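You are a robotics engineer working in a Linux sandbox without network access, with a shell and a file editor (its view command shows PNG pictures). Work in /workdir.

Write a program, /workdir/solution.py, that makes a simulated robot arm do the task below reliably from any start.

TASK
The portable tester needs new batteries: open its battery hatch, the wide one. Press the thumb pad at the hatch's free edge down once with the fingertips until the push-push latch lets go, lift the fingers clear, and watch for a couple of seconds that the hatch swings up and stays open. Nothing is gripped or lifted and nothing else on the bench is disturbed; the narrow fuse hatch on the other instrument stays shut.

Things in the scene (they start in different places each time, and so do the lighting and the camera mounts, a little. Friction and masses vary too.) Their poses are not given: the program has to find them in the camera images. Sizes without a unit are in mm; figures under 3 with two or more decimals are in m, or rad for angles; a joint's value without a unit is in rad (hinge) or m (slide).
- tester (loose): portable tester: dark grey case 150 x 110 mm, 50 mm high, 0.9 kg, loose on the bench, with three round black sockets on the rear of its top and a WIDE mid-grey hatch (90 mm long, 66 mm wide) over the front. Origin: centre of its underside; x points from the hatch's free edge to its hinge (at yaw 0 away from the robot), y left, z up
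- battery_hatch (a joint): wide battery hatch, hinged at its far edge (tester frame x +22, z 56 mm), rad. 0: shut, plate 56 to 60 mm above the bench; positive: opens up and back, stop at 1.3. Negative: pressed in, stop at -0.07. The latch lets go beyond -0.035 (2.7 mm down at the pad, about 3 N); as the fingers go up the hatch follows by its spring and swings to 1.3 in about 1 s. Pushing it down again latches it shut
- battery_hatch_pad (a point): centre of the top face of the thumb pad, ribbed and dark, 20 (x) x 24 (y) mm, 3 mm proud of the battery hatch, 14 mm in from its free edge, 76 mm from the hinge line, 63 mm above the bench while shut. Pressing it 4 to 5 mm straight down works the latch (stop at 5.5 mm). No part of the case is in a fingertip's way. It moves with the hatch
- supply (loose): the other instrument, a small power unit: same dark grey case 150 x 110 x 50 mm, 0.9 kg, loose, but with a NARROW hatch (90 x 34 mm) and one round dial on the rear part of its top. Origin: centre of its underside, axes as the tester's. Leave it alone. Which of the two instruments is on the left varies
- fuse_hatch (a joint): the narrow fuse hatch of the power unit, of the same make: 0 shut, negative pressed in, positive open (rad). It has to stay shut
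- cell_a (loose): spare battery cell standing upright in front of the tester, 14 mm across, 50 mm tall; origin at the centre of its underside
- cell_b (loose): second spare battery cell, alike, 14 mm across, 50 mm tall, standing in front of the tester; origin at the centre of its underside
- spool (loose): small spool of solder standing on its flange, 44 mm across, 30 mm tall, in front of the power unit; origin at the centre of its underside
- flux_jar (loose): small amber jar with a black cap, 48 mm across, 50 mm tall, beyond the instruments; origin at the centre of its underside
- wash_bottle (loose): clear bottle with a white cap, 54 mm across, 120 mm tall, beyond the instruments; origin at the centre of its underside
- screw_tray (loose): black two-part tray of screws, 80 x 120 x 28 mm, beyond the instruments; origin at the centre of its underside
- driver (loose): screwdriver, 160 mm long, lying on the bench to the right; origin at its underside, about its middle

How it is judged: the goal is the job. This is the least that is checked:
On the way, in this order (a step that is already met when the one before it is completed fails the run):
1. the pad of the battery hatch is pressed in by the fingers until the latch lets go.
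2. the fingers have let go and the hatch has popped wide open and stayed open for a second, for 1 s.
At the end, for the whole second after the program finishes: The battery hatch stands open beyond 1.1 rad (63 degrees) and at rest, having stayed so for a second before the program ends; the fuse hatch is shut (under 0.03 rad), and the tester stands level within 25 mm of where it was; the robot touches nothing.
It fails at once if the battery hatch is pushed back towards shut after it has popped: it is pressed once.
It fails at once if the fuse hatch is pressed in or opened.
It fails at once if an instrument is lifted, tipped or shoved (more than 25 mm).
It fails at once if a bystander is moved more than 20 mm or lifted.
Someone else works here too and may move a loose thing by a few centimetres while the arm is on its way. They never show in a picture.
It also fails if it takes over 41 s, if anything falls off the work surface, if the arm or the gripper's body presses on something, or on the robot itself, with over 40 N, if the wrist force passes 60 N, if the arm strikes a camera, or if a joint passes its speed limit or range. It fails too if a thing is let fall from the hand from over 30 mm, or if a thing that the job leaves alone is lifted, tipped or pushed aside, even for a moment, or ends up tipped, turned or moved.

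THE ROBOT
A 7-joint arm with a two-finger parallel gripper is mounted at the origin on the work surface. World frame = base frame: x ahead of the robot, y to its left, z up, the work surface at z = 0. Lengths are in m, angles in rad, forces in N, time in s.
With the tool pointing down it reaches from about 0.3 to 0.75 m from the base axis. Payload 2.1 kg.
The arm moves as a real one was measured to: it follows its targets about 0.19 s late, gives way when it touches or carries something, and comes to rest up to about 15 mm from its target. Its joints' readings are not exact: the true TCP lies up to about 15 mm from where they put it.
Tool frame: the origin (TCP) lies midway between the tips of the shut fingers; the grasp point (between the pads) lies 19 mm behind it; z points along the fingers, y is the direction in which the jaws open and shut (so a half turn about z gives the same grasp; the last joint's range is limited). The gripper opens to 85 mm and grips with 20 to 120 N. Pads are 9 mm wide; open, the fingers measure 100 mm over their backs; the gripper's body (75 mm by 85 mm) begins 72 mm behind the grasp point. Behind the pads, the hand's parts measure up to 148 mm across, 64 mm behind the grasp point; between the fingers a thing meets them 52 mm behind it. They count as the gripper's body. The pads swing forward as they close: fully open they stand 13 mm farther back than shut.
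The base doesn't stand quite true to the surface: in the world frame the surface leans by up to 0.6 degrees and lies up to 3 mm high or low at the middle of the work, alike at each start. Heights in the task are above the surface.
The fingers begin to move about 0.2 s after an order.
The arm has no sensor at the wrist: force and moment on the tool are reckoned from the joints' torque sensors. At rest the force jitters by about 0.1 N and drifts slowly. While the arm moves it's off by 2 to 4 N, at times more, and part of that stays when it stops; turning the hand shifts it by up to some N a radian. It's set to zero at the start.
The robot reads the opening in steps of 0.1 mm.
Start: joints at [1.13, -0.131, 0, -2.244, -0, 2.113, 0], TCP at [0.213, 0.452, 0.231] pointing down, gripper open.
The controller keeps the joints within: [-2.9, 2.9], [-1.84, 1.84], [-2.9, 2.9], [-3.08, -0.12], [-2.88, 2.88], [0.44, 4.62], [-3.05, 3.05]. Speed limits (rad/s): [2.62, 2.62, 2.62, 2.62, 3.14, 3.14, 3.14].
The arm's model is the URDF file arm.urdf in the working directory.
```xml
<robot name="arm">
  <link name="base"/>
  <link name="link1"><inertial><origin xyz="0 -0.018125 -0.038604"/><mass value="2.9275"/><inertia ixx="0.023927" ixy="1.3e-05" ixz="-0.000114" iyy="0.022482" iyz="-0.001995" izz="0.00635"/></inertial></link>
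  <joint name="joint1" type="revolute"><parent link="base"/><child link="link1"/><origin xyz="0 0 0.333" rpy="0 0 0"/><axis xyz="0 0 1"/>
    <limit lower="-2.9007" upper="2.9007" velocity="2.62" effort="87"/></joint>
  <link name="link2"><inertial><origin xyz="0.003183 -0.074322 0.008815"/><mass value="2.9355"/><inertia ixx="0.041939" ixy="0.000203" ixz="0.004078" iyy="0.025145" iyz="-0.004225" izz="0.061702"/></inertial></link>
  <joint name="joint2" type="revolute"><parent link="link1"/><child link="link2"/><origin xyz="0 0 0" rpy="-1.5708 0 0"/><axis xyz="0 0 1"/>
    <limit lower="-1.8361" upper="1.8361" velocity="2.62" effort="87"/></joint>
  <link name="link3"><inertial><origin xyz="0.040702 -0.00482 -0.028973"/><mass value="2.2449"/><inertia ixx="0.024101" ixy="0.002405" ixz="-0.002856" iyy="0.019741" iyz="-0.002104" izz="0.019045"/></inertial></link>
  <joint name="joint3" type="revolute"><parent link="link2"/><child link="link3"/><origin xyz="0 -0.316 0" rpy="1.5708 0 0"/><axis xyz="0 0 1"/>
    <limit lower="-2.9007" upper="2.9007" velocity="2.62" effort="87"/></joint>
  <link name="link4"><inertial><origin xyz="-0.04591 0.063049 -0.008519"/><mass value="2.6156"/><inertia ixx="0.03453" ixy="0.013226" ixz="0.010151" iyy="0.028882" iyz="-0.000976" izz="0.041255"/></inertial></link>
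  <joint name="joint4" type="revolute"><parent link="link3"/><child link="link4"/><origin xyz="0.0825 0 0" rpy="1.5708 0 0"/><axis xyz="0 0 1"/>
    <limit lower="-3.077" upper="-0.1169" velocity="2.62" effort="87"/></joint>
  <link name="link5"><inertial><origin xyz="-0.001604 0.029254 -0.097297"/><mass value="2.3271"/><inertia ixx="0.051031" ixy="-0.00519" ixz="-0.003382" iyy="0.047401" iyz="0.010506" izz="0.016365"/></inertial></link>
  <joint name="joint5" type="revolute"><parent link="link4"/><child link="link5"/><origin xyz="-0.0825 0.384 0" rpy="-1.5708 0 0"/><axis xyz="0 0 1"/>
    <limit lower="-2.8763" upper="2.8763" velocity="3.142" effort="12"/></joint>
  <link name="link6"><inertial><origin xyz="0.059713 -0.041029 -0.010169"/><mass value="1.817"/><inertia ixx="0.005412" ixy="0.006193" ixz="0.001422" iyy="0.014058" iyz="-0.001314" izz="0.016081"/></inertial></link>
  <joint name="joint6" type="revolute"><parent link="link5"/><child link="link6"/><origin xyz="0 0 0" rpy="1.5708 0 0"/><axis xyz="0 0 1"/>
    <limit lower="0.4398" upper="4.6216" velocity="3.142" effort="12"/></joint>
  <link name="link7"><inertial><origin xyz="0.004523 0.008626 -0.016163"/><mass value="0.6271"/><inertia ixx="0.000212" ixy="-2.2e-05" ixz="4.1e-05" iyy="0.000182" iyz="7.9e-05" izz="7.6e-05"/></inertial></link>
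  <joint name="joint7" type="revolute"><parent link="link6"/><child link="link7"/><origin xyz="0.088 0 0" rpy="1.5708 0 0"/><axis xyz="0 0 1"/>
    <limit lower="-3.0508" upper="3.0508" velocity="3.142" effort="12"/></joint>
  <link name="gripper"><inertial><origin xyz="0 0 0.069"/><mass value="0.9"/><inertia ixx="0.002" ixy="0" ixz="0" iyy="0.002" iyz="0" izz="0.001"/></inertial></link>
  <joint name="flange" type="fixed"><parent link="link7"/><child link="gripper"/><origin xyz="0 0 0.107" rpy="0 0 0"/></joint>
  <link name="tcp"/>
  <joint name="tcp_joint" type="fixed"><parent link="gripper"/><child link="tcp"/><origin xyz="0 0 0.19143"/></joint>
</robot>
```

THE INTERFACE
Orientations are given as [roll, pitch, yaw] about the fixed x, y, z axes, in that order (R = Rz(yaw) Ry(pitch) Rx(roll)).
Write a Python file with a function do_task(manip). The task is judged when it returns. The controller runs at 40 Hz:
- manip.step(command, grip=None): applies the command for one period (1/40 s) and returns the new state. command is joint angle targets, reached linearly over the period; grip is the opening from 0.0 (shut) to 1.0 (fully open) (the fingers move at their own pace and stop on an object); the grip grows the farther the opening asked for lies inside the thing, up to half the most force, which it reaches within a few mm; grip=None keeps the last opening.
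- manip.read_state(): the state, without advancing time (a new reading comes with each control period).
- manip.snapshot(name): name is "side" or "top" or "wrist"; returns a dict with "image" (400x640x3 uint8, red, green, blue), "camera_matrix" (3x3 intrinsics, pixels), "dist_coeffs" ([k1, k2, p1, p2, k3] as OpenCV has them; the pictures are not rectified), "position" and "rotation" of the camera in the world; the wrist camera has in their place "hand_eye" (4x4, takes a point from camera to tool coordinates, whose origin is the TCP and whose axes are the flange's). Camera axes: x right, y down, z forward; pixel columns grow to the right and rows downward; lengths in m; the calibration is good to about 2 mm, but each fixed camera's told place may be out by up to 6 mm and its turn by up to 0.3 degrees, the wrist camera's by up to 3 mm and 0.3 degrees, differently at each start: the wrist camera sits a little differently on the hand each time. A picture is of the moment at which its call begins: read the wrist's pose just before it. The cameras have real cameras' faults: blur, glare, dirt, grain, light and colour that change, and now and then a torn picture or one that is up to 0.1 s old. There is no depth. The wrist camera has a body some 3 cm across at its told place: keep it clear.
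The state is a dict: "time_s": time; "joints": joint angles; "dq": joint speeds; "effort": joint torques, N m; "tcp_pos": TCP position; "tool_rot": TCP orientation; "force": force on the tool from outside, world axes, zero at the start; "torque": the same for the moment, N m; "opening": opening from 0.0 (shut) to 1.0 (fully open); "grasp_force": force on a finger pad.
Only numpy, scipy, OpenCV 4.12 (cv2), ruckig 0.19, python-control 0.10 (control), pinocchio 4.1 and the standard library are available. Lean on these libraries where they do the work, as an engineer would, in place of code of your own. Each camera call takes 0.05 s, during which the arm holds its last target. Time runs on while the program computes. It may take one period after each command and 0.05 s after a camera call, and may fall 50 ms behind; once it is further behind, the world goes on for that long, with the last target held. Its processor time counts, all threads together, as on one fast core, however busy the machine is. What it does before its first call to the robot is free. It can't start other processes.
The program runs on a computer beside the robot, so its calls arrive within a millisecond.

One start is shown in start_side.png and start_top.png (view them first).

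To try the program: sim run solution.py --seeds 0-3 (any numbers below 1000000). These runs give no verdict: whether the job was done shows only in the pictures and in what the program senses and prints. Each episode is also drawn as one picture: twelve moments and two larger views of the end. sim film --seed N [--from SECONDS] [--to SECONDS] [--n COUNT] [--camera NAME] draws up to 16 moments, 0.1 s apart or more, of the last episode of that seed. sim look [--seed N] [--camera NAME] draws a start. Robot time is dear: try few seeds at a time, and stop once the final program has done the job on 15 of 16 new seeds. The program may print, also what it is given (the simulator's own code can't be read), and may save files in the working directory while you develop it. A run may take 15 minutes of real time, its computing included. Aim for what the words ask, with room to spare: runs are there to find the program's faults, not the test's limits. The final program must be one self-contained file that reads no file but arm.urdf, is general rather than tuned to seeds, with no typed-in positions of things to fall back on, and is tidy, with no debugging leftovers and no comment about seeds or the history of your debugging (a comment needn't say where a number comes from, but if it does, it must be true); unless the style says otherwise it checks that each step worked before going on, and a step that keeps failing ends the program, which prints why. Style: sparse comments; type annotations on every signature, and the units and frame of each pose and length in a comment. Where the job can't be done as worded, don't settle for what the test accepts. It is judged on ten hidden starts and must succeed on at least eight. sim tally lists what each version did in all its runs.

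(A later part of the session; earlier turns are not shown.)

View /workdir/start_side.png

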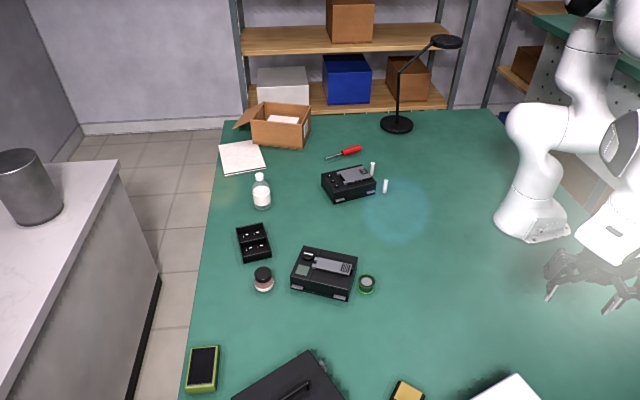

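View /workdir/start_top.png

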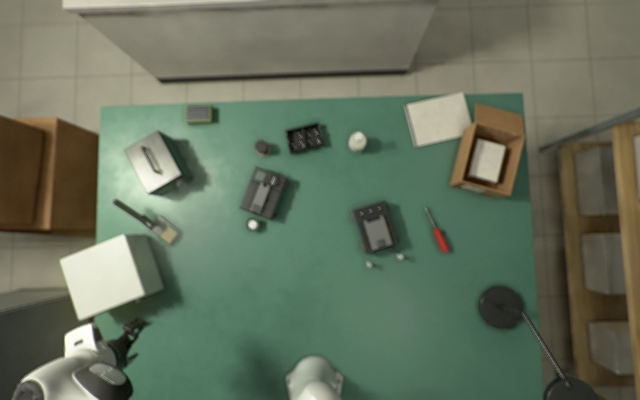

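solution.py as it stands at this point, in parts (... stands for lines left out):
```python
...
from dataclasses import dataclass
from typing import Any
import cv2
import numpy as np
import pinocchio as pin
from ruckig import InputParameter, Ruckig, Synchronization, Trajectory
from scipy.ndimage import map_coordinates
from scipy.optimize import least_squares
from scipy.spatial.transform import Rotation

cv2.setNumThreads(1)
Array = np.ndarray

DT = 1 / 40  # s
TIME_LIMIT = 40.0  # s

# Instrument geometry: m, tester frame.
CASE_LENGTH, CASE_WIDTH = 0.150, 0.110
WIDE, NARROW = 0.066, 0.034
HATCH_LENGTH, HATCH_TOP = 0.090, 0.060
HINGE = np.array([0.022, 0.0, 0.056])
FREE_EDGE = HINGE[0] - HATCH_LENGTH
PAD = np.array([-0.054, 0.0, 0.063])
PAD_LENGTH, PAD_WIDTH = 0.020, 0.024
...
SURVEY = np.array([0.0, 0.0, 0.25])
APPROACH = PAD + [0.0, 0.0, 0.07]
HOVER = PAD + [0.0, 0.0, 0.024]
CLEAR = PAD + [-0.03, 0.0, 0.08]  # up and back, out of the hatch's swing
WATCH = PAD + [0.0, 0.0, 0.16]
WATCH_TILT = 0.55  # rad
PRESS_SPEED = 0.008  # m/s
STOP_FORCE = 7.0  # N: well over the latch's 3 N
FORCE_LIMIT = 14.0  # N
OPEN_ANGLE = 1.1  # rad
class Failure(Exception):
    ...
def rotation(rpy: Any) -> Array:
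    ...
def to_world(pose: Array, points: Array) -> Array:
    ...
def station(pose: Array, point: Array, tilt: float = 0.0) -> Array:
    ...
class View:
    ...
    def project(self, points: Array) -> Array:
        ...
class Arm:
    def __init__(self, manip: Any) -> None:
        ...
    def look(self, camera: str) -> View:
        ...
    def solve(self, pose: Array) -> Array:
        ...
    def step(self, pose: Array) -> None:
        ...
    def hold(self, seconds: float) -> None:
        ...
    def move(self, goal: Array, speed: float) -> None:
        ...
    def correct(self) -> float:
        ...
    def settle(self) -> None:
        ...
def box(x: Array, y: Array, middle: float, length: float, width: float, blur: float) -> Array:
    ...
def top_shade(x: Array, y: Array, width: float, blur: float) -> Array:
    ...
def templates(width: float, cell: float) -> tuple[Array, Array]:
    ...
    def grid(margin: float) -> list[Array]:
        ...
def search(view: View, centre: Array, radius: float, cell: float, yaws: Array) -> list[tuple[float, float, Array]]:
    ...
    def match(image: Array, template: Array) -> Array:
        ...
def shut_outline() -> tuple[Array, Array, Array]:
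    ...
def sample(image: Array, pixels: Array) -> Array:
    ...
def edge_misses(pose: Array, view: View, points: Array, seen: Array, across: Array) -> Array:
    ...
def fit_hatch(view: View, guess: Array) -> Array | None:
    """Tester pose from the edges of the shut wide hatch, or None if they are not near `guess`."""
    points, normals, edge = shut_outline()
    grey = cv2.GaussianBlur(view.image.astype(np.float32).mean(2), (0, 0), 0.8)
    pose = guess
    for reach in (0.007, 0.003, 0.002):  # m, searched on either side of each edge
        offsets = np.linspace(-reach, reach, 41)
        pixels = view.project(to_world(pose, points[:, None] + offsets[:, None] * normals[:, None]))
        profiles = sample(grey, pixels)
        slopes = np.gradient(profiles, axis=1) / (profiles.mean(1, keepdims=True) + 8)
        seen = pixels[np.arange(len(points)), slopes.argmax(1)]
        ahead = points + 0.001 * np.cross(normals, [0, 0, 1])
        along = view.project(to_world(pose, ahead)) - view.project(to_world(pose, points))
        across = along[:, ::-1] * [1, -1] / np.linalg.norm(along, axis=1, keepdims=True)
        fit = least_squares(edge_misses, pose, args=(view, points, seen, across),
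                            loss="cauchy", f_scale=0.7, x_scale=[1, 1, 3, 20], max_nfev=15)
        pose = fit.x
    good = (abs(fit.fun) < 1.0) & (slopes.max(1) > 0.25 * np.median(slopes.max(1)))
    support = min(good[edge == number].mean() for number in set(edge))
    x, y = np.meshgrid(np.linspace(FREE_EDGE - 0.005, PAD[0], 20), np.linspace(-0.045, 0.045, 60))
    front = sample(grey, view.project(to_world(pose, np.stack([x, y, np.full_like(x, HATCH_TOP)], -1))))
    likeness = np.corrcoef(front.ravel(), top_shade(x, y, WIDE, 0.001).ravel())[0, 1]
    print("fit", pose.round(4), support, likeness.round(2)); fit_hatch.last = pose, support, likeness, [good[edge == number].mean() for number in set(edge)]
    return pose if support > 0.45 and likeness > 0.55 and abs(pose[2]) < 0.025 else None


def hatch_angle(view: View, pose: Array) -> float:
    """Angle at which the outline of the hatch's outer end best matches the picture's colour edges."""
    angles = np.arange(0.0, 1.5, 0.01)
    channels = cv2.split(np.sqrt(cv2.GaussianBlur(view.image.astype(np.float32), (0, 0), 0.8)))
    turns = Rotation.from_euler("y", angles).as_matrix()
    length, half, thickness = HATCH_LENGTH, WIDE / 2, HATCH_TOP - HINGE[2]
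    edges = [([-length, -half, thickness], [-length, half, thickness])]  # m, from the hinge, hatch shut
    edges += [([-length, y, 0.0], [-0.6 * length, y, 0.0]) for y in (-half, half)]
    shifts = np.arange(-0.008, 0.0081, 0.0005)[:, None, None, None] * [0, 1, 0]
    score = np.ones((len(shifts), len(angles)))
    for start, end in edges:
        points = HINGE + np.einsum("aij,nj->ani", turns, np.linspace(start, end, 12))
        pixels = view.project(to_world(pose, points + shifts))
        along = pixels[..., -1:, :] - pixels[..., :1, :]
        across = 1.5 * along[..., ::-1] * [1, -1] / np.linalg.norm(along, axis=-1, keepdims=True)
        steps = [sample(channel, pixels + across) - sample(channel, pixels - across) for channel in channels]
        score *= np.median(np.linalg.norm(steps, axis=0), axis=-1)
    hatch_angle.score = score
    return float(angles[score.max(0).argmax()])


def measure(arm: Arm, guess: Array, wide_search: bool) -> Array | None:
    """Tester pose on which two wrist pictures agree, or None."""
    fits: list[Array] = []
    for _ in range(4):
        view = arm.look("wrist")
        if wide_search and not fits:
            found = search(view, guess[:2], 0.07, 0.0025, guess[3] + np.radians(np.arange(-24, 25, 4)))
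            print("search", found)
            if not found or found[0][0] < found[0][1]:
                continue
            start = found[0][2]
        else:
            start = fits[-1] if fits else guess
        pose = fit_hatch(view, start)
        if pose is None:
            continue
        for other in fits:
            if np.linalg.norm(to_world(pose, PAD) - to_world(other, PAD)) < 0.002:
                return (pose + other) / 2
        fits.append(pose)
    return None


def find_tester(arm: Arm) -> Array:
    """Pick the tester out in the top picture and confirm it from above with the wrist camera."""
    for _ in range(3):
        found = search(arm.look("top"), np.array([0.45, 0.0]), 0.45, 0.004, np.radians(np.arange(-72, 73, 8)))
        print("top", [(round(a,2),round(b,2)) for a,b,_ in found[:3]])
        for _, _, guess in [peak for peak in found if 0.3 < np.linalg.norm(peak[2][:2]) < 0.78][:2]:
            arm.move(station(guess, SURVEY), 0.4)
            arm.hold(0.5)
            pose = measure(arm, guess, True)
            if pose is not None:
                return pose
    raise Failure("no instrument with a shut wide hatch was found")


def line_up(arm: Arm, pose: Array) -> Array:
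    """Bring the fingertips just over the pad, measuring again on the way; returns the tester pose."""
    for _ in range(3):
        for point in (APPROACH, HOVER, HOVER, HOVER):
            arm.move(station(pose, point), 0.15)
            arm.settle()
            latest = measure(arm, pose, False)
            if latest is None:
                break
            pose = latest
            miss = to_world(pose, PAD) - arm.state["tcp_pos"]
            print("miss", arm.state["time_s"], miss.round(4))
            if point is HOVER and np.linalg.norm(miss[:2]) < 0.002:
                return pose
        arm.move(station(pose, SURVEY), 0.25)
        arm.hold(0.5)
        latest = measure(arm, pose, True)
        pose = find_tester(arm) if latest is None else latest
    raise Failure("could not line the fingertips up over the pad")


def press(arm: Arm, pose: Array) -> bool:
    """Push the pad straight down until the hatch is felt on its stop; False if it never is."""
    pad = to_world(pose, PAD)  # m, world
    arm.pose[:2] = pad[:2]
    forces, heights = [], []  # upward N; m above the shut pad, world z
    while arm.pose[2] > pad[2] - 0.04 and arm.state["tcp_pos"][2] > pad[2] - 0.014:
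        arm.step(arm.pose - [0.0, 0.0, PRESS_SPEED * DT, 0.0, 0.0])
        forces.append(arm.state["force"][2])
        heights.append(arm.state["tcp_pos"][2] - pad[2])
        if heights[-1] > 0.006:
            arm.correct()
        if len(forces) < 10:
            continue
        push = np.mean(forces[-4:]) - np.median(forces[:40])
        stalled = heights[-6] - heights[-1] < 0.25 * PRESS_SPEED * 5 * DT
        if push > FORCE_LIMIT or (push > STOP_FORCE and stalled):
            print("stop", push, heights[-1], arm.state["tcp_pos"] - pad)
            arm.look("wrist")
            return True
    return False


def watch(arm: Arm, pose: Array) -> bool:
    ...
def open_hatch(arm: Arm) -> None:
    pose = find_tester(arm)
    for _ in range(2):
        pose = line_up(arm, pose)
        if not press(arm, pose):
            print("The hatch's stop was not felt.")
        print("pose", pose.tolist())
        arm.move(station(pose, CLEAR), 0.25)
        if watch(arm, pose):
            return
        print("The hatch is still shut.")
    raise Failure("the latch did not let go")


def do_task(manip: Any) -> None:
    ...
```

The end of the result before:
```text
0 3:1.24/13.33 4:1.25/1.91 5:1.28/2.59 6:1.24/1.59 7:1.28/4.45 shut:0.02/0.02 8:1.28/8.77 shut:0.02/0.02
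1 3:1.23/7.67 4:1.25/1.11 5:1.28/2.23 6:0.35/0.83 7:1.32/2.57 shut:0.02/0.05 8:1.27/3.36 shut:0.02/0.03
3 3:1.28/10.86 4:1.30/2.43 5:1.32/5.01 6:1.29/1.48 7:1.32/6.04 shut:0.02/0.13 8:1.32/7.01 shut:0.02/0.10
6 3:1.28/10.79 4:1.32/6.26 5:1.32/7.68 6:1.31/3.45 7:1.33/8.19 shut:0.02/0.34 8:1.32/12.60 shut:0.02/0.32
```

```bash
cd /workdir; python3 - <<'E'
import re
s=open('solution.py').read()
def rep(a,b):
    global s
    assert s.count(a)==1,a
    s=s.replace(a,b)
rep('''    channels = cv2.split(np.sqrt(cv2.GaussianBlur(view.image.astype(np.float32), (0, 0), 0.8)))
''','''    red, green, blue = cv2.split(np.log(cv2.GaussianBlur(view.image.astype(np.float32), (0, 0), 0.8) + 15))
    channels = [(red + green + blue) / 3, 5 * (green - red)]  # favours grey against the green bench
''')
s=re.sub(r' *print\("(fit|search|top|miss|pose)".*\n','',s)
rep('    hatch_angle.score = score\n','')
rep('''            print("stop", push, heights[-1], arm.state["tcp_pos"] - pad)
            arm.look("wrist")
''','''            print(f"Felt the stop at {push:.1f} N, {-1000 * heights[-1]:.1f} mm below the pad's measured height.")
''')
rep(', angles)\n',')\n')
rep('''            miss = to_world(pose, PAD) - arm.state["tcp_pos"]
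''','''            miss = to_world(pose, PAD) - arm.state["tcp_pos"]  # m, world
''')
rep('''        pose = line_up(arm, pose)
''','''        pose = line_up(arm, pose)
        print(f"Pressing the pad at {to_world(pose, PAD).round(3)} m.")
''')
rep('''            if pose is not None:
                return pose
''','''            if pose is not None:
                print(f"Found the tester, pad at {to_world(pose, PAD).round(3)} m.")
                return pose
''')
rep('''        arm.move(station(pose, SURVEY), 0.25)
''','''        print("Not lined up; looking again from higher up.")
        arm.move(station(pose, SURVEY), 0.25)
''')
rep('''        found = search(arm.look("top"), np.array([0.45, 0.0]), 0.45, 0.004, np.radians(np.arange(-72, 73, 8)))
        for _, _, guess in [peak for peak in found if 0.3 < np.linalg.norm(peak[2][:2]) < 0.78][:2]:
''','''        middle = np.array([REACH[1] / 2, 0.0])  # m, world: the search covers the bench ahead of the base
        found = search(arm.look("top"), middle, 0.5, 0.004, np.radians(np.arange(-72, 73, 8)))
        for guess in [pose for _, _, pose in found if REACH[0] < np.linalg.norm(pose[:2]) < REACH[1]][:2]:
''')
rep('TIME_LIMIT = 40.0  # s\n','TIME_LIMIT = 40.0  # s\nREACH = (0.3, 0.75)  # m from the base axis\n')
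rep('''            found = search(view, guess[:2], 0.07,''','''            found = search(view, guess[:2], 0.07,''')
rep('''    """Tester pose on which two wrist pictures agree, or None."""''','''    """Tester pose on which two wrist pictures agree, or None. A wide search looks 0.07 m around `guess`."""''')
rep('''    """Angle at which the outline''','''    """Hatch angle (rad) at which the outline''')
rep('''    shifts = np.arange(-0.008, 0.0081, 0.0005)[:, None, None, None] * [0, 1, 0]
''','''    shifts = np.arange(-0.008, 0.0081, 0.0005)[:, None, None, None] * [0, 1, 0]  # m, tester frame
''')
rep('''    x, y = np.meshgrid(np.linspace(FREE_EDGE - 0.005, PAD[0], 20), np.linspace(-0.045, 0.045, 60))
''','''    x, y = np.meshgrid(np.linspace(FREE_EDGE - 0.005, PAD[0], 20), np.linspace(-0.045, 0.045, 60))  # m, tester frame
''')
open('solution.py','w').write(s.rstrip()+'\n')
E
cat solution.py; sim run solution.py --seeds 100-103
```

```text
"""Open the tester's battery hatch by pressing its thumb pad once.

Lengths are in m, angles in rad, forces in N, times in s. Frames:
  world:  the robot's base frame, z up from the bench.
  tester: origin under the case's centre, x from the hatch's free edge to its hinge, z up.
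  tool:   origin at the TCP, z along the fingers.
A tester pose is [x, y, z, yaw] and a hand pose is [x, y, z, yaw, tilt] of the TCP, both in
the world frame. Tilt 0 points straight down; positive tilt swings the fingers forward.
"""
from dataclasses import dataclass
from typing import Any

import cv2
import numpy as np
import pinocchio as pin
from ruckig import InputParameter, Ruckig, Synchronization, Trajectory
from scipy.ndimage import map_coordinates
from scipy.optimize import least_squares
from scipy.spatial.transform import Rotation

cv2.setNumThreads(1)
Array = np.ndarray

DT = 1 / 40  # s
TIME_LIMIT = 40.0  # s
REACH = (0.3, 0.75)  # m from the base axis

# Instrument geometry: m, tester frame.
CASE_LENGTH, CASE_WIDTH = 0.150, 0.110
WIDE, NARROW = 0.066, 0.034
HATCH_LENGTH, HATCH_TOP = 0.090, 0.060
HINGE = np.array([0.022, 0.0, 0.056])
FREE_EDGE = HINGE[0] - HATCH_LENGTH
PAD = np.array([-0.054, 0.0, 0.063])
PAD_LENGTH, PAD_WIDTH = 0.020, 0.024

# TCP stations: m, tester frame.
SURVEY = np.array([0.0, 0.0, 0.25])
APPROACH = PAD + [0.0, 0.0, 0.07]
HOVER = PAD + [0.0, 0.0, 0.024]
CLEAR = PAD + [-0.03, 0.0, 0.08]  # up and back, out of the hatch's swing
WATCH = PAD + [0.0, 0.0, 0.16]
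WATCH_TILT = 0.55  # rad

PRESS_SPEED = 0.008  # m/s
STOP_FORCE = 7.0  # N: well over the latch's 3 N
FORCE_LIMIT = 14.0  # N
OPEN_ANGLE = 1.1  # rad


class Failure(Exception):
    """A step did not work; the message says why."""


def rotation(rpy: Any) -> Array:
    return Rotation.from_euler("xyz", rpy).as_matrix()


def to_world(pose: Array, points: Array) -> Array:
    """Points (m) from the tester frame to the world frame."""
    return points @ rotation([0.0, 0.0, pose[3]]).T + pose[:3]


def station(pose: Array, point: Array, tilt: float = 0.0) -> Array:
    """Hand pose, square to the tester, with the TCP at a point (m, tester frame)."""
    return np.r_[to_world(pose, point), pose[3], tilt]


@dataclass
class View:
    image: Array
    matrix: Array
    distortion: Array
    position: Array  # m, world
    axes: Array  # camera axes in the world

    def project(self, points: Array) -> Array:
        """Pixels of points (m, world), with OpenCV's distortion model."""
        local = (points - self.position) @ self.axes
        x, y = local[..., 0] / local[..., 2], local[..., 1] / local[..., 2]
        k1, k2, p1, p2, k3 = self.distortion
        r2 = np.minimum(x * x + y * y, 1.5)
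        radial = 1 + r2 * (k1 + r2 * (k2 + r2 * k3))
        u = x * radial + 2 * p1 * x * y + p2 * (r2 + 2 * x * x)
        v = y * radial + 2 * p2 * x * y + p1 * (r2 + 2 * y * y)
        return np.stack([u, v], -1) * np.diag(self.matrix)[:2] + self.matrix[:2, 2]


class Arm:
    def __init__(self, manip: Any) -> None:
        self.model = pin.buildModelFromUrdf("arm.urdf")
        self.data = self.model.createData()
        self.frame = self.model.getFrameId("tcp")
        self.manip = manip
        self.state = manip.read_state()
        self.joints = np.array(self.state["joints"])
        self.pose = np.r_[self.state["tcp_pos"], self.state["tool_rot"][2], 0.0]  # hand pose asked for
        self.trim = np.zeros(3)  # m, world: added to the target against sag and friction

    def look(self, camera: str) -> View:
        state = self.manip.read_state()
        shot = self.manip.snapshot(camera)
        if camera == "wrist":
            tool, hand_eye = rotation(state["tool_rot"]), np.asarray(shot["hand_eye"])
            position, axes = state["tcp_pos"] + tool @ hand_eye[:3, 3], tool @ hand_eye[:3, :3]
        else:
            position, axes = np.asarray(shot["position"]), rotation(shot["rotation"])
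        return View(shot["image"], np.asarray(shot["camera_matrix"]), np.asarray(shot["dist_coeffs"]), position, axes)

    def solve(self, pose: Array) -> Array:
        """Joint angles for a hand pose, with the redundant third joint held."""
        goal = rotation([np.pi, -pose[4], pose[3]])
        joints = self.joints.copy()
        for _ in range(20):
            pin.framesForwardKinematics(self.model, self.data, joints)
            tcp = self.data.oMf[self.frame]
            error = np.r_[pose[:3] - tcp.translation, pin.log3(goal @ tcp.rotation.T)]
            if np.abs(error).max() < 1e-5:
                if np.all((joints > self.model.lowerPositionLimit) & (joints < self.model.upperPositionLimit)):
                    return joints
                break
            jacobian = pin.computeFrameJacobian(self.model, self.data, joints, self.frame, pin.LOCAL_WORLD_ALIGNED)
            jacobian[:, 2] = 0.0
            joints += np.linalg.lstsq(jacobian, error, rcond=None)[0]
        raise Failure(f"the hand pose {pose.round(3)} is out of reach")

    def step(self, pose: Array) -> None:
        """Command a hand pose for one period, fingers shut."""
        if self.state["time_s"] > TIME_LIMIT:
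            raise Failure("out of time")
        self.pose = pose.copy()
        self.joints = self.solve(pose + np.r_[self.trim, 0.0, 0.0])
        self.state = self.manip.step(self.joints, 0.0)

    def hold(self, seconds: float) -> None:
        for _ in range(round(seconds / DT)):
            self.step(self.pose)

    def move(self, goal: Array, speed: float) -> None:
        """Go straight to a hand pose; speed is the limit on each world axis, m/s."""
        request, path = InputParameter(5), Trajectory(5)
        request.current_position, request.target_position = self.pose.tolist(), goal.tolist()
        request.max_velocity = [speed] * 3 + [1.0] * 2
        request.max_acceleration = [0.8] * 3 + [2.0] * 2
        request.max_jerk = [4.0] * 3 + [10.0] * 2
        request.synchronization = Synchronization.Phase
        Ruckig(5).calculate(request, path)
        for time in np.arange(DT, path.duration + DT, DT):
            self.step(np.array(path.at_time(min(time, path.duration))[0]))

    def correct(self) -> float:
        """Integrate the TCP's horizontal error into the trim; returns its size, m."""
        error = self.pose[:2] - self.state["tcp_pos"][:2]
        self.trim[:2] = np.clip(self.trim[:2] + 2.5 * DT * error, -0.025, 0.025)
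        return float(np.linalg.norm(error))

    def settle(self) -> None:
        """Come to rest over the target, and book the sag so that the next move ends at its height."""
        self.hold(0.3)
        for _ in range(round(2.0 / DT)):
            if self.correct() < 0.001:
                break
            self.step(self.pose)
        self.hold(0.25)
        sag = self.pose[2] - self.state["tcp_pos"][2]
        self.pose[2] -= sag
        self.trim[2] += sag


def box(x: Array, y: Array, middle: float, length: float, width: float, blur: float) -> Array:
    """1 inside a rectangle centred on the tester's x axis, 0 outside; m, tester frame."""
    return (np.clip((length / 2 - abs(x - middle)) / blur + 0.5, 0, 1)
            * np.clip((width / 2 - abs(y)) / blur + 0.5, 0, 1))


def top_shade(x: Array, y: Array, width: float, blur: float) -> Array:
    """Relative brightness of an instrument's top with a shut hatch `width` across; m, tester frame."""
    hatch = box(x, y, FREE_EDGE + HATCH_LENGTH / 2, HATCH_LENGTH, width, blur)
    return hatch - 0.5 * box(x, y, PAD[0], PAD_LENGTH, PAD_WIDTH, blur)


def templates(width: float, cell: float) -> tuple[Array, Array]:
    """Plan views of an instrument, `cell` m to the pixel: its top's brightness and the green around it."""
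    def grid(margin: float) -> list[Array]:
        nx, ny = (round((size / 2 + margin) / cell) for size in (CASE_LENGTH, CASE_WIDTH))
        return np.meshgrid(np.arange(-nx, nx + 1) * cell, np.arange(-ny, ny + 1) * cell)

    top = top_shade(*grid(-0.005), width, cell)
    bench = 1 - box(*grid(0.02), 0.0, CASE_LENGTH, CASE_WIDTH, cell)
    return top.astype(np.float32), bench.astype(np.float32)


def search(view: View, centre: Array, radius: float, cell: float, yaws: Array) -> list[tuple[float, float, Array]]:
    """Instruments within about `radius` m of `centre` (m, world x and y).

    Returns (wide-hatch score, narrow-hatch score, tester pose) for each, likeliest tester first.
    """
    half = round((radius + CASE_LENGTH / 2 + 0.02) / cell)
    steps = np.arange(-half, half + 1) * cell
    x, y = np.meshgrid(centre[0] + steps, centre[1] + steps)
    pixels = view.project(np.stack([x, y, np.full_like(x, HATCH_TOP)], -1)).astype(np.float32)
    smooth = cv2.GaussianBlur(view.image.astype(np.float32), (0, 0), 0.7)
    red, green, blue = cv2.split(cv2.remap(smooth, pixels, None, cv2.INTER_LINEAR) + 8)
    plan = cv2.merge([np.log(red + green + blue), green / (red + green + blue)])
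    plan -= plan.mean((0, 1))
    (wide, outline), (narrow, _) = templates(WIDE, cell), templates(NARROW, cell)

    def match(image: Array, template: Array) -> Array:
        scores = cv2.matchTemplate(image, template, cv2.TM_CCOEFF_NORMED)
        rows, columns = (np.array(outline.shape) - template.shape) // 2
        return scores[rows:scores.shape[0] - rows, columns:scores.shape[1] - columns]

    peaks = []
    for yaw in yaws:
        turn = cv2.getRotationMatrix2D((half, half), np.degrees(yaw), 1.0)
        brightness, greenness = cv2.split(cv2.warpAffine(plan, turn, plan.shape[:2]))
        case = match(greenness, outline)
        scores = np.stack([match(brightness, wide) + case, match(brightness, narrow) + case]) / 2
        best = scores.max(0)
        for row, column in np.argwhere((best == cv2.dilate(best, np.ones((15, 15)))) & (best > 0.5)):
            offset = (np.array([column + outline.shape[1] // 2, row + outline.shape[0] // 2, half]) - half) * cell
            place = to_world(np.r_[centre, 0.0, yaw], offset)
            peaks.append((*scores[:, row, column].tolist(), np.r_[place, yaw]))
    found = []
    for peak in sorted(peaks, key=lambda peak: -max(peak[:2])):
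        if all(np.linalg.norm(peak[2][:2] - other[2][:2]) > CASE_WIDTH for other in found):
            found.append(peak)
    return sorted(found, key=lambda peak: -peak[0])


def shut_outline() -> tuple[Array, Array, Array]:
    """Points (m, tester frame) on the shut hatch's edges, their normals to the brighter side, and edge numbers."""
    edges = [([FREE_EDGE, -WIDE / 2 + 0.003, HATCH_TOP], [FREE_EDGE, -PAD_WIDTH / 2 - 0.002, HATCH_TOP], [1, 0, 0]),
             ([FREE_EDGE, WIDE / 2 - 0.003, HATCH_TOP], [FREE_EDGE, PAD_WIDTH / 2 + 0.002, HATCH_TOP], [1, 0, 0])]
    for side in (-1, 1):
        y = side * WIDE / 2
        edges.append(([FREE_EDGE + 0.003, y, HATCH_TOP], [FREE_EDGE + 0.045, y, HATCH_TOP], [0, -side, 0]))
    count = 16
    return (np.concatenate([np.linspace(start, end, count) for start, end, _ in edges]),
            np.repeat([normal for _, _, normal in edges], count, 0), np.repeat(range(len(edges)), count))


def sample(image: Array, pixels: Array) -> Array:
    return map_coordinates(image, [pixels[..., 1], pixels[..., 0]], order=1, mode="nearest")


def edge_misses(pose: Array, view: View, points: Array, seen: Array, across: Array) -> Array:
    """Pixels by which edge points (m, tester frame) miss where they were seen, across each edge."""
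    return ((view.project(to_world(pose, points)) - seen) * across).sum(1)


def fit_hatch(view: View, guess: Array) -> Array | None:
    """Tester pose from the edges of the shut wide hatch, or None if they are not near `guess`."""
    points, normals, edge = shut_outline()
    grey = cv2.GaussianBlur(view.image.astype(np.float32).mean(2), (0, 0), 0.8)
    pose = guess
    for reach in (0.007, 0.003, 0.002):  # m, searched on either side of each edge
        offsets = np.linspace(-reach, reach, 41)
        pixels = view.project(to_world(pose, points[:, None] + offsets[:, None] * normals[:, None]))
        profiles = sample(grey, pixels)
        slopes = np.gradient(profiles, axis=1) / (profiles.mean(1, keepdims=True) + 8)
        seen = pixels[np.arange(len(points)), slopes.argmax(1)]
        ahead = points + 0.001 * np.cross(normals, [0, 0, 1])
        along = view.project(to_world(pose, ahead)) - view.project(to_world(pose, points))
        across = along[:, ::-1] * [1, -1] / np.linalg.norm(along, axis=1, keepdims=True)
        fit = least_squares(edge_misses, pose, args=(view, points, seen, across),
                            loss="cauchy", f_scale=0.7, x_scale=[1, 1, 3, 20], max_nfev=15)
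        pose = fit.x
    good = (abs(fit.fun) < 1.0) & (slopes.max(1) > 0.25 * np.median(slopes.max(1)))
    support = min(good[edge == number].mean() for number in set(edge))
    x, y = np.meshgrid(np.linspace(FREE_EDGE - 0.005, PAD[0], 20), np.linspace(-0.045, 0.045, 60))  # m, tester frame
    front = sample(grey, view.project(to_world(pose, np.stack([x, y, np.full_like(x, HATCH_TOP)], -1))))
    likeness = np.corrcoef(front.ravel(), top_shade(x, y, WIDE, 0.001).ravel())[0, 1]
    return pose if support > 0.45 and likeness > 0.55 and abs(pose[2]) < 0.025 else None


def hatch_angle(view: View, pose: Array) -> float:
    """Hatch angle (rad) at which the outline of the hatch's outer end best matches the picture's colour edges."""
    angles = np.arange(0.0, 1.5, 0.01)
    red, green, blue = cv2.split(np.log(cv2.GaussianBlur(view.image.astype(np.float32), (0, 0), 0.8) + 15))
    channels = [(red + green + blue) / 3, 5 * (green - red)]  # favours grey against the green bench
    turns = Rotation.from_euler("y", angles).as_matrix()
    length, half, thickness = HATCH_LENGTH, WIDE / 2, HATCH_TOP - HINGE[2]
    edges = [([-length, -half, thickness], [-length, half, thickness])]  # m, from the hinge, hatch shut
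    edges += [([-length, y, 0.0], [-0.6 * length, y, 0.0]) for y in (-half, half)]
    shifts = np.arange(-0.008, 0.0081, 0.0005)[:, None, None, None] * [0, 1, 0]  # m, tester frame
    score = np.ones((len(shifts), len(angles)))
    for start, end in edges:
        points = HINGE + np.einsum("aij,nj->ani", turns, np.linspace(start, end, 12))
        pixels = view.project(to_world(pose, points + shifts))
        along = pixels[..., -1:, :] - pixels[..., :1, :]
        across = 1.5 * along[..., ::-1] * [1, -1] / np.linalg.norm(along, axis=-1, keepdims=True)
        steps = [sample(channel, pixels + across) - sample(channel, pixels - across) for channel in channels]
        score *= np.median(np.linalg.norm(steps, axis=0), axis=-1)
    return float(angles[score.max(0).argmax()])


def measure(arm: Arm, guess: Array, wide_search: bool) -> Array | None:
    """Tester pose on which two wrist pictures agree, or None. A wide search looks 0.07 m around `guess`."""
    fits: list[Array] = []
    for _ in range(4):
        view = arm.look("wrist")
        if wide_search and not fits:
            found = search(view, guess[:2], 0.07, 0.0025, guess[3] + np.radians(np.arange(-24, 25, 4)))
            if not found or found[0][0] < found[0][1]:
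                continue
            start = found[0][2]
        else:
            start = fits[-1] if fits else guess
        pose = fit_hatch(view, start)
        if pose is None:
            continue
        for other in fits:
            if np.linalg.norm(to_world(pose, PAD) - to_world(other, PAD)) < 0.002:
                return (pose + other) / 2
        fits.append(pose)
    return None


def find_tester(arm: Arm) -> Array:
    """Pick the tester out in the top picture and confirm it from above with the wrist camera."""
    for _ in range(3):
        middle = np.array([REACH[1] / 2, 0.0])  # m, world: the search covers the bench ahead of the base
        found = search(arm.look("top"), middle, 0.5, 0.004, np.radians(np.arange(-72, 73, 8)))
        for guess in [pose for _, _, pose in found if REACH[0] < np.linalg.norm(pose[:2]) < REACH[1]][:2]:
            arm.move(station(guess, SURVEY), 0.4)
            arm.hold(0.5)
            pose = measure(arm, guess, True)
            if pose is not None:
                print(f"Found the tester, pad at {to_world(pose, PAD).round(3)} m.")
                return pose
    raise Failure("no instrument with a shut wide hatch was found")


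def line_up(arm: Arm, pose: Array) -> Array:
    """Bring the fingertips just over the pad, measuring again on the way; returns the tester pose."""
    for _ in range(3):
        for point in (APPROACH, HOVER, HOVER, HOVER):
            arm.move(station(pose, point), 0.15)
            arm.settle()
            latest = measure(arm, pose, False)
            if latest is None:
                break
            pose = latest
            miss = to_world(pose, PAD) - arm.state["tcp_pos"]  # m, world
            if point is HOVER and np.linalg.norm(miss[:2]) < 0.002:
                return pose
        print("Not lined up; looking again from higher up.")
        arm.move(station(pose, SURVEY), 0.25)
        arm.hold(0.5)
        latest = measure(arm, pose, True)
        pose = find_tester(arm) if latest is None else latest
    raise Failure("could not line the fingertips up over the pad")


def press(arm: Arm, pose: Array) -> bool:
    """Push the pad straight down until the hatch is felt on its stop; False if it never is."""
    pad = to_world(pose, PAD)  # m, world
    arm.pose[:2] = pad[:2]
    forces, heights = [], []  # upward N; m above the shut pad, world z
    while arm.pose[2] > pad[2] - 0.04 and arm.state["tcp_pos"][2] > pad[2] - 0.014:
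        arm.step(arm.pose - [0.0, 0.0, PRESS_SPEED * DT, 0.0, 0.0])
        forces.append(arm.state["force"][2])
        heights.append(arm.state["tcp_pos"][2] - pad[2])
        if heights[-1] > 0.006:
            arm.correct()
        if len(forces) < 10:
            continue
        push = np.mean(forces[-4:]) - np.median(forces[:40])
        stalled = heights[-6] - heights[-1] < 0.25 * PRESS_SPEED * 5 * DT
        if push > FORCE_LIMIT or (push > STOP_FORCE and stalled):
            print(f"Felt the stop at {push:.1f} N, {-1000 * heights[-1]:.1f} mm below the pad's measured height.")
            return True
    return False


def watch(arm: Arm, pose: Array) -> bool:
    """Watch until the hatch has stood open and still for 2 s (True), or is seen to be shut (False)."""
    arm.move(station(pose, WATCH, WATCH_TILT), 0.25)
    arm.hold(0.5)
    angles, shut = [], 0
    for _ in range(12):
        view = arm.look("wrist")
        if fit_hatch(view, pose) is not None:
            shut += 1
            angles.append(0.0)
        else:
            angles.append(hatch_angle(view, pose))
        if shut >= 2:
            return False
        recent = np.array(angles[-6:])
        usual = np.median(recent)
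        steady = abs(recent - usual) < 0.06
        if len(recent) == 6 and usual > OPEN_ANGLE and steady[0] and steady[-1] and steady.sum() >= 5:
            print(f"The battery hatch stands open at about {usual:.2f} rad.")
            return True
        arm.hold(0.4)
    raise Failure(f"the hatch is seen neither shut nor standing open (last angles {recent.round(2)} rad)")


def open_hatch(arm: Arm) -> None:
    pose = find_tester(arm)
    for _ in range(2):
        pose = line_up(arm, pose)
        print(f"Pressing the pad at {to_world(pose, PAD).round(3)} m.")
        if not press(arm, pose):
            print("The hatch's stop was not felt.")
        arm.move(station(pose, CLEAR), 0.25)
        if watch(arm, pose):
            return
        print("The hatch is still shut.")
    raise Failure("the latch did not let go")


def do_task(manip: Any) -> None:
    try:
        open_hatch(Arm(manip))
    except Failure as failure:
        print(f"Stopped: {failure}.")
seed 100: ran (19.79 s, 0.07 s of it while the program computed)
  peaks (forces smoothed over 0.04 s; joint_speed as a share of its limit): {'wrist_N': 6.66, 'joint_speed': 0.34}
  printed:
    Found the tester, pad at [0.581 0.225 0.068] m.
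    Pressing the pad at [0.579 0.226 0.069] m.
    Felt the stop at 7.2 N, 3.4 mm below the pad's measured height.
    The battery hatch stands open at about 1.30 rad.
seed 101: ran (20.27 s, 0.07 s of it while the program computed)
  peaks (forces smoothed over 0.04 s; joint_speed as a share of its limit): {'wrist_N': 9.89, 'joint_speed': 0.43}
  printed:
    Found the tester, pad at [ 0.483 -0.153  0.065] m.
    Pressing the pad at [ 0.483 -0.151  0.065] m.
    Felt the stop at 7.1 N, 4.8 mm below the pad's measured height.
    The battery hatch stands open at about 1.30 rad.
seed 102: ran (19.38 s, 0.06 s of it while the program computed)
  peaks (forces smoothed over 0.04 s; joint_speed as a share of its limit): {'wrist_N': 8.63, 'joint_speed': 0.37}
  printed:
    Found the tester, pad at [0.464 0.211 0.063] m.
    Pressing the pad at [0.462 0.212 0.064] m.
    Felt the stop at 7.1 N, 1.1 mm below the pad's measured height.
    The battery hatch stands open at about 1.32 rad.
seed 103: ran (20.07 s, 0.07 s of it while the program computed)
  peaks (forces smoothed over 0.04 s; joint_speed as a share of its limit): {'wrist_N': 6.28, 'joint_speed': 0.43}
  printed:
    Found the tester, pad at [ 0.575 -0.267  0.066] m.
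    Pressing the pad at [ 0.575 -0.267  0.065] m.
    Felt the stop at 7.0 N, 3.9 mm below the pad's measured height.
    The battery hatch stands open at about 1.26 rad.
seed 100 drawn, picture: /workdir/pics/film_13_100.png
seed 101 drawn, picture: /workdir/pics/film_13_101.png
seed 102 drawn, picture: /workdir/pics/film_13_102.png
seed 103 drawn, picture: /workdir/pics/film_13_103.png
4 run
```

```bash
cd /workdir; sim film --seed 102 --from 11 --to 14.3 --n 12 --camera wrist; python3 - <<'E'
s=open('solution.py').read()
a=s.index('        """Pixels of points (m, world), with');b=s.index('\n\nclass Arm')
s=s[:a]+'''        """Pixels of points (m, world)."""
        local = (points.reshape(-1, 3) - self.position) @ self.axes
        pixels, _ = cv2.projectPoints(local, np.zeros(3), np.zeros(3), self.matrix, self.distortion)
        return pixels.reshape(*points.shape[:-1], 2)
'''+s[b:]
s=s.replace('''    for _ in range(3):
        middle = np.array([REACH[1] / 2, 0.0])  # m, world: the search covers the bench ahead of the base
''','''    middle = np.array([REACH[1] / 2, 0.0])  # m, world: the search covers the bench ahead of the base
    for _ in range(3):
''')
open('solution.py','w').write(s)
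E
sim run solution.py --seeds 200-203
```

View /workdir/pics/film_13_102.png

```text
picture: /workdir/pics/part_1_102.png
seed 200: ran (19.95 s, 0.23 s of it while the program computed)
  peaks (forces smoothed over 0.04 s; joint_speed as a share of its limit): {'wrist_N': 8.08, 'joint_speed': 0.36}
  printed:
    Found the tester, pad at [0.545 0.226 0.066] m.
    Pressing the pad at [0.543 0.227 0.067] m.
    Felt the stop at 7.2 N, 2.8 mm below the pad's measured height.
    The battery hatch stands open at about 1.30 rad.
seed 201: ran (19.37 s, 0.17 s of it while the program computed)
  peaks (forces smoothed over 0.04 s; joint_speed as a share of its limit): {'wrist_N': 7.61, 'joint_speed': 0.36}
  printed:
    Found the tester, pad at [0.597 0.185 0.067] m.
    Pressing the pad at [0.595 0.185 0.067] m.
    Felt the stop at 7.2 N, 2.5 mm below the pad's measured height.
    The battery hatch stands open at about 1.33 rad.
seed 202: ran (19.12 s, 0.17 s of it while the program computed)
  peaks (forces smoothed over 0.04 s; joint_speed as a share of its limit): {'wrist_N': 7.44, 'joint_speed': 0.34}
  printed:
    Found the tester, pad at [0.497 0.168 0.069] m.
    Pressing the pad at [0.495 0.169 0.066] m.
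    Felt the stop at 7.1 N, 2.4 mm below the pad's measured height.
    The battery hatch stands open at about 1.34 rad.
seed 203: ran (19.34 s, 0.17 s of it while the program computed)
  peaks (forces smoothed over 0.04 s; joint_speed as a share of its limit): {'wrist_N': 6.52, 'joint_speed': 0.36}
  printed:
    Found the tester, pad at [0.566 0.185 0.064] m.
    Pressing the pad at [0.564 0.186 0.065] m.
    Felt the stop at 7.1 N, 0.8 mm below the pad's measured height.
    The battery hatch stands open at about 1.33 rad.
seed 200 drawn, picture: /workdir/pics/film_17_200.png
seed 201 drawn, picture: /workdir/pics/film_17_201.png
seed 202 drawn, picture: /workdir/pics/film_17_202.png
seed 203 drawn, picture: /workdir/pics/film_17_203.png
4 run
```

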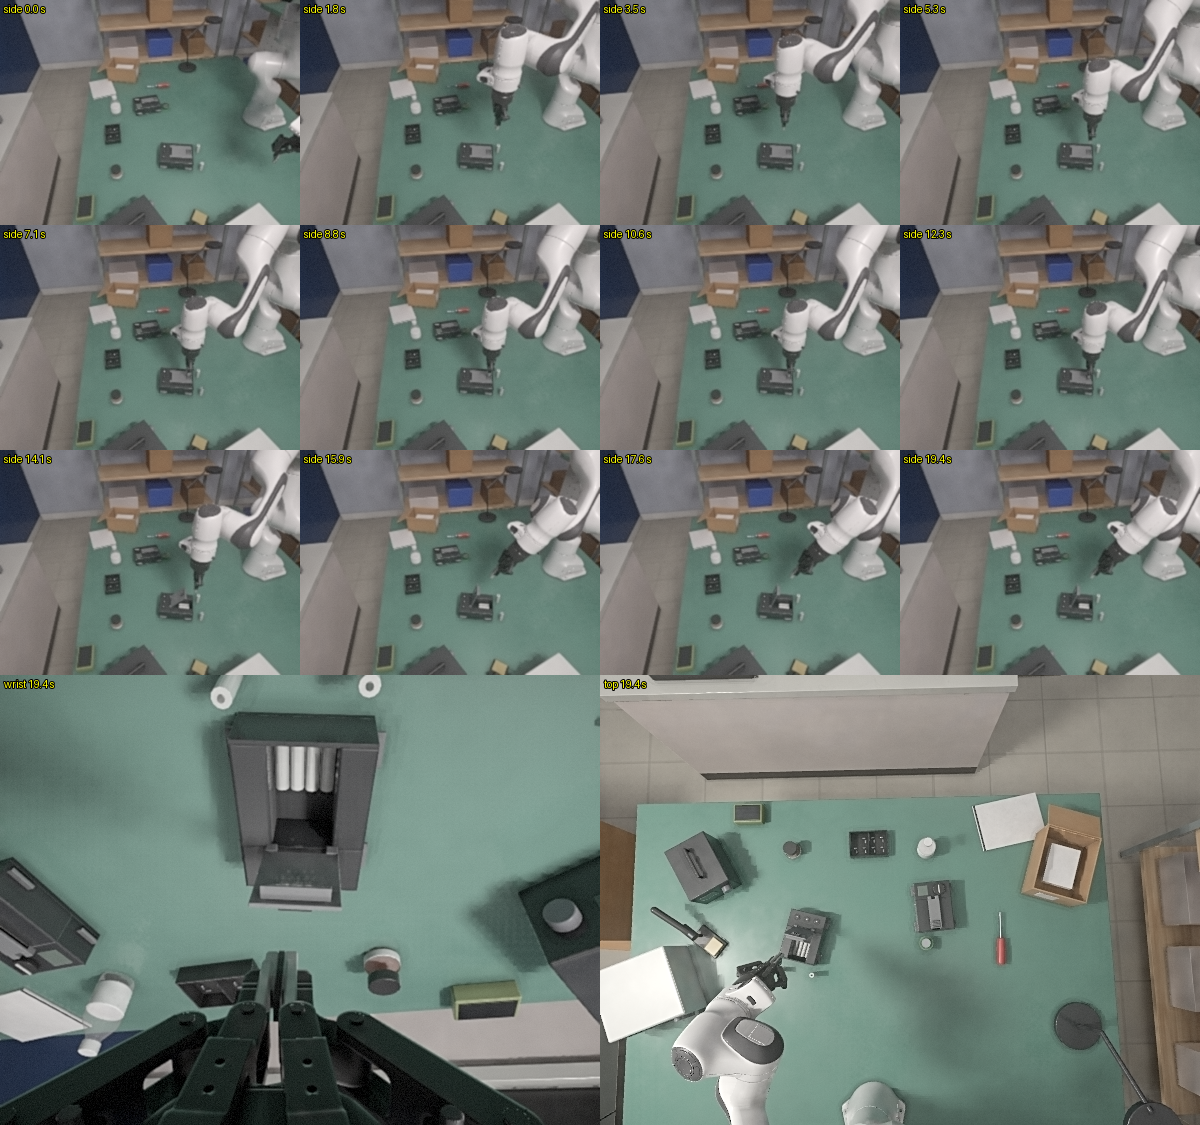

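View /workdir/pics/part_1_102.png

```bash
cd /workdir; sim film --seed 203 --from 12.4 --to 13.6 --n 4 --camera wrist; sim film --seed 203 --from 12.9 --to 14.4 --n 16 --camera side
```

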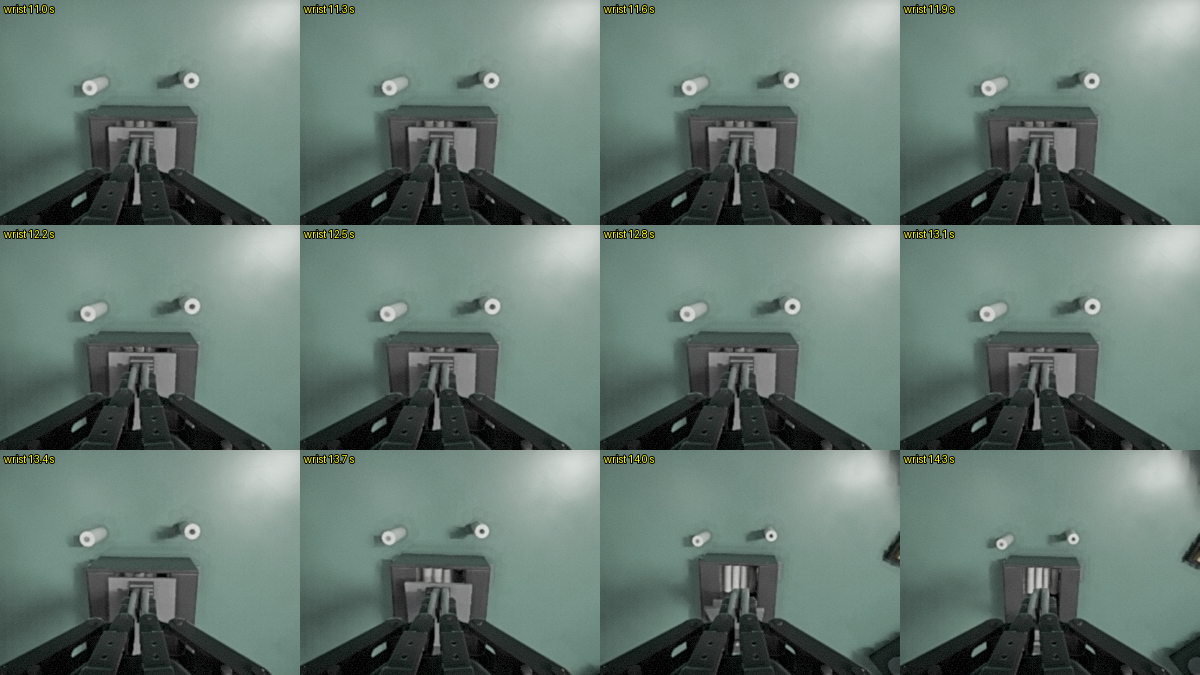

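```text
picture: /workdir/pics/part_2_203.png
picture: /workdir/pics/part_3_203.png
```

View /workdir/pics/part_3_203.png

```bash
cd /workdir; sim run solution.py --seeds 204-209 | grep -v drawn
```

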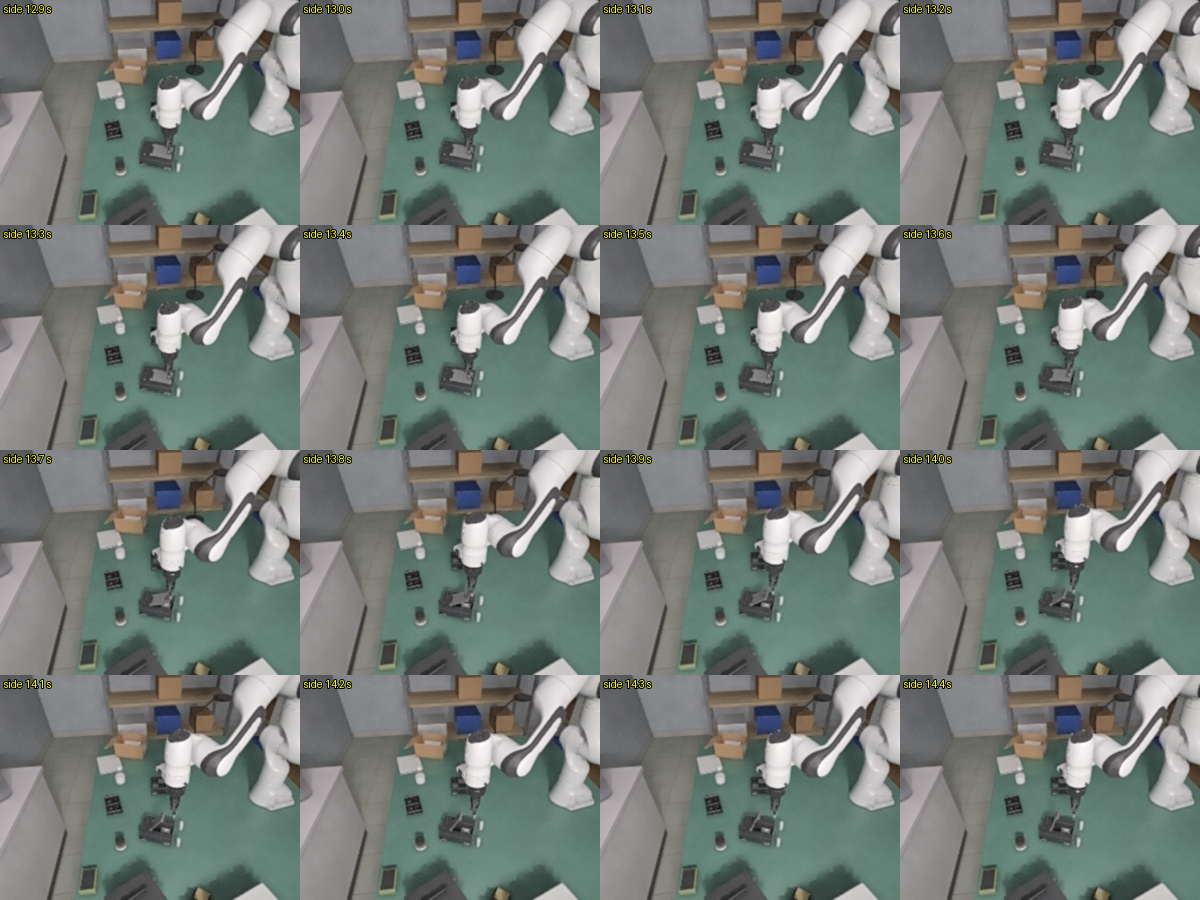

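```text
seed 204: ran (20.03 s, 0.18 s of it while the program computed)
  peaks (forces smoothed over 0.04 s; joint_speed as a share of its limit): {'wrist_N': 7.69, 'joint_speed': 0.36}
  printed:
    Found the tester, pad at [0.527 0.241 0.069] m.
    Pressing the pad at [0.524 0.243 0.069] m.
    Felt the stop at 7.0 N, 4.1 mm below the pad's measured height.
    The battery hatch stands open at about 1.31 rad.
seed 205: ran (20.86 s, 0.13 s of it while the program computed)
  peaks (forces smoothed over 0.04 s; joint_speed as a share of its limit): {'wrist_N': 9.44, 'joint_speed': 0.35}
  printed:
    Found the tester, pad at [0.584 0.173 0.069] m.
    Pressing the pad at [0.582 0.173 0.069] m.
    Felt the stop at 7.1 N, 5.6 mm below the pad's measured height.
    The battery hatch stands open at about 1.29 rad.
seed 206: ran (19.67 s, 0.17 s of it while the program computed)
  peaks (forces smoothed over 0.04 s; joint_speed as a share of its limit): {'wrist_N': 6.57, 'joint_speed': 0.35}
  printed:
    Found the tester, pad at [0.576 0.184 0.067] m.
    Pressing the pad at [0.574 0.185 0.068] m.
    Felt the stop at 7.0 N, 3.2 mm below the pad's measured height.
    The battery hatch stands open at about 1.31 rad.
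seed 207: ran (19.05 s, 0.17 s of it while the program computed)
  peaks (forces smoothed over 0.04 s; joint_speed as a share of its limit): {'wrist_N': 7.14, 'joint_speed': 0.33}
  printed:
    Found the tester, pad at [0.479 0.18  0.066] m.
    Pressing the pad at [0.477 0.181 0.067] m.
    Felt the stop at 7.0 N, 3.7 mm below the pad's measured height.
    The battery hatch stands open at about 1.31 rad.
seed 208: ran (21.32 s, 0.07 s of it while the program computed)
  peaks (forces smoothed over 0.04 s; joint_speed as a share of its limit): {'wrist_N': 10.07, 'joint_speed': 0.33}
  printed:
    Found the tester, pad at [0.589 0.207 0.071] m.
    Pressing the pad at [0.587 0.207 0.07 ] m.
    Felt the stop at 7.0 N, 6.2 mm below the pad's measured height.
    The battery hatch stands open at about 1.31 rad.
seed 209: ran (20.12 s, 0.09 s of it while the program computed)
  peaks (forces smoothed over 0.04 s; joint_speed as a share of its limit): {'wrist_N': 8.63, 'joint_speed': 0.39}
  printed:
    Found the tester, pad at [ 0.465 -0.141  0.065] m.
    Pressing the pad at [ 0.465 -0.139  0.065] m.
    Felt the stop at 7.1 N, 4.9 mm below the pad's measured height.
    The battery hatch stands open at about 1.30 rad.
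6 run
```

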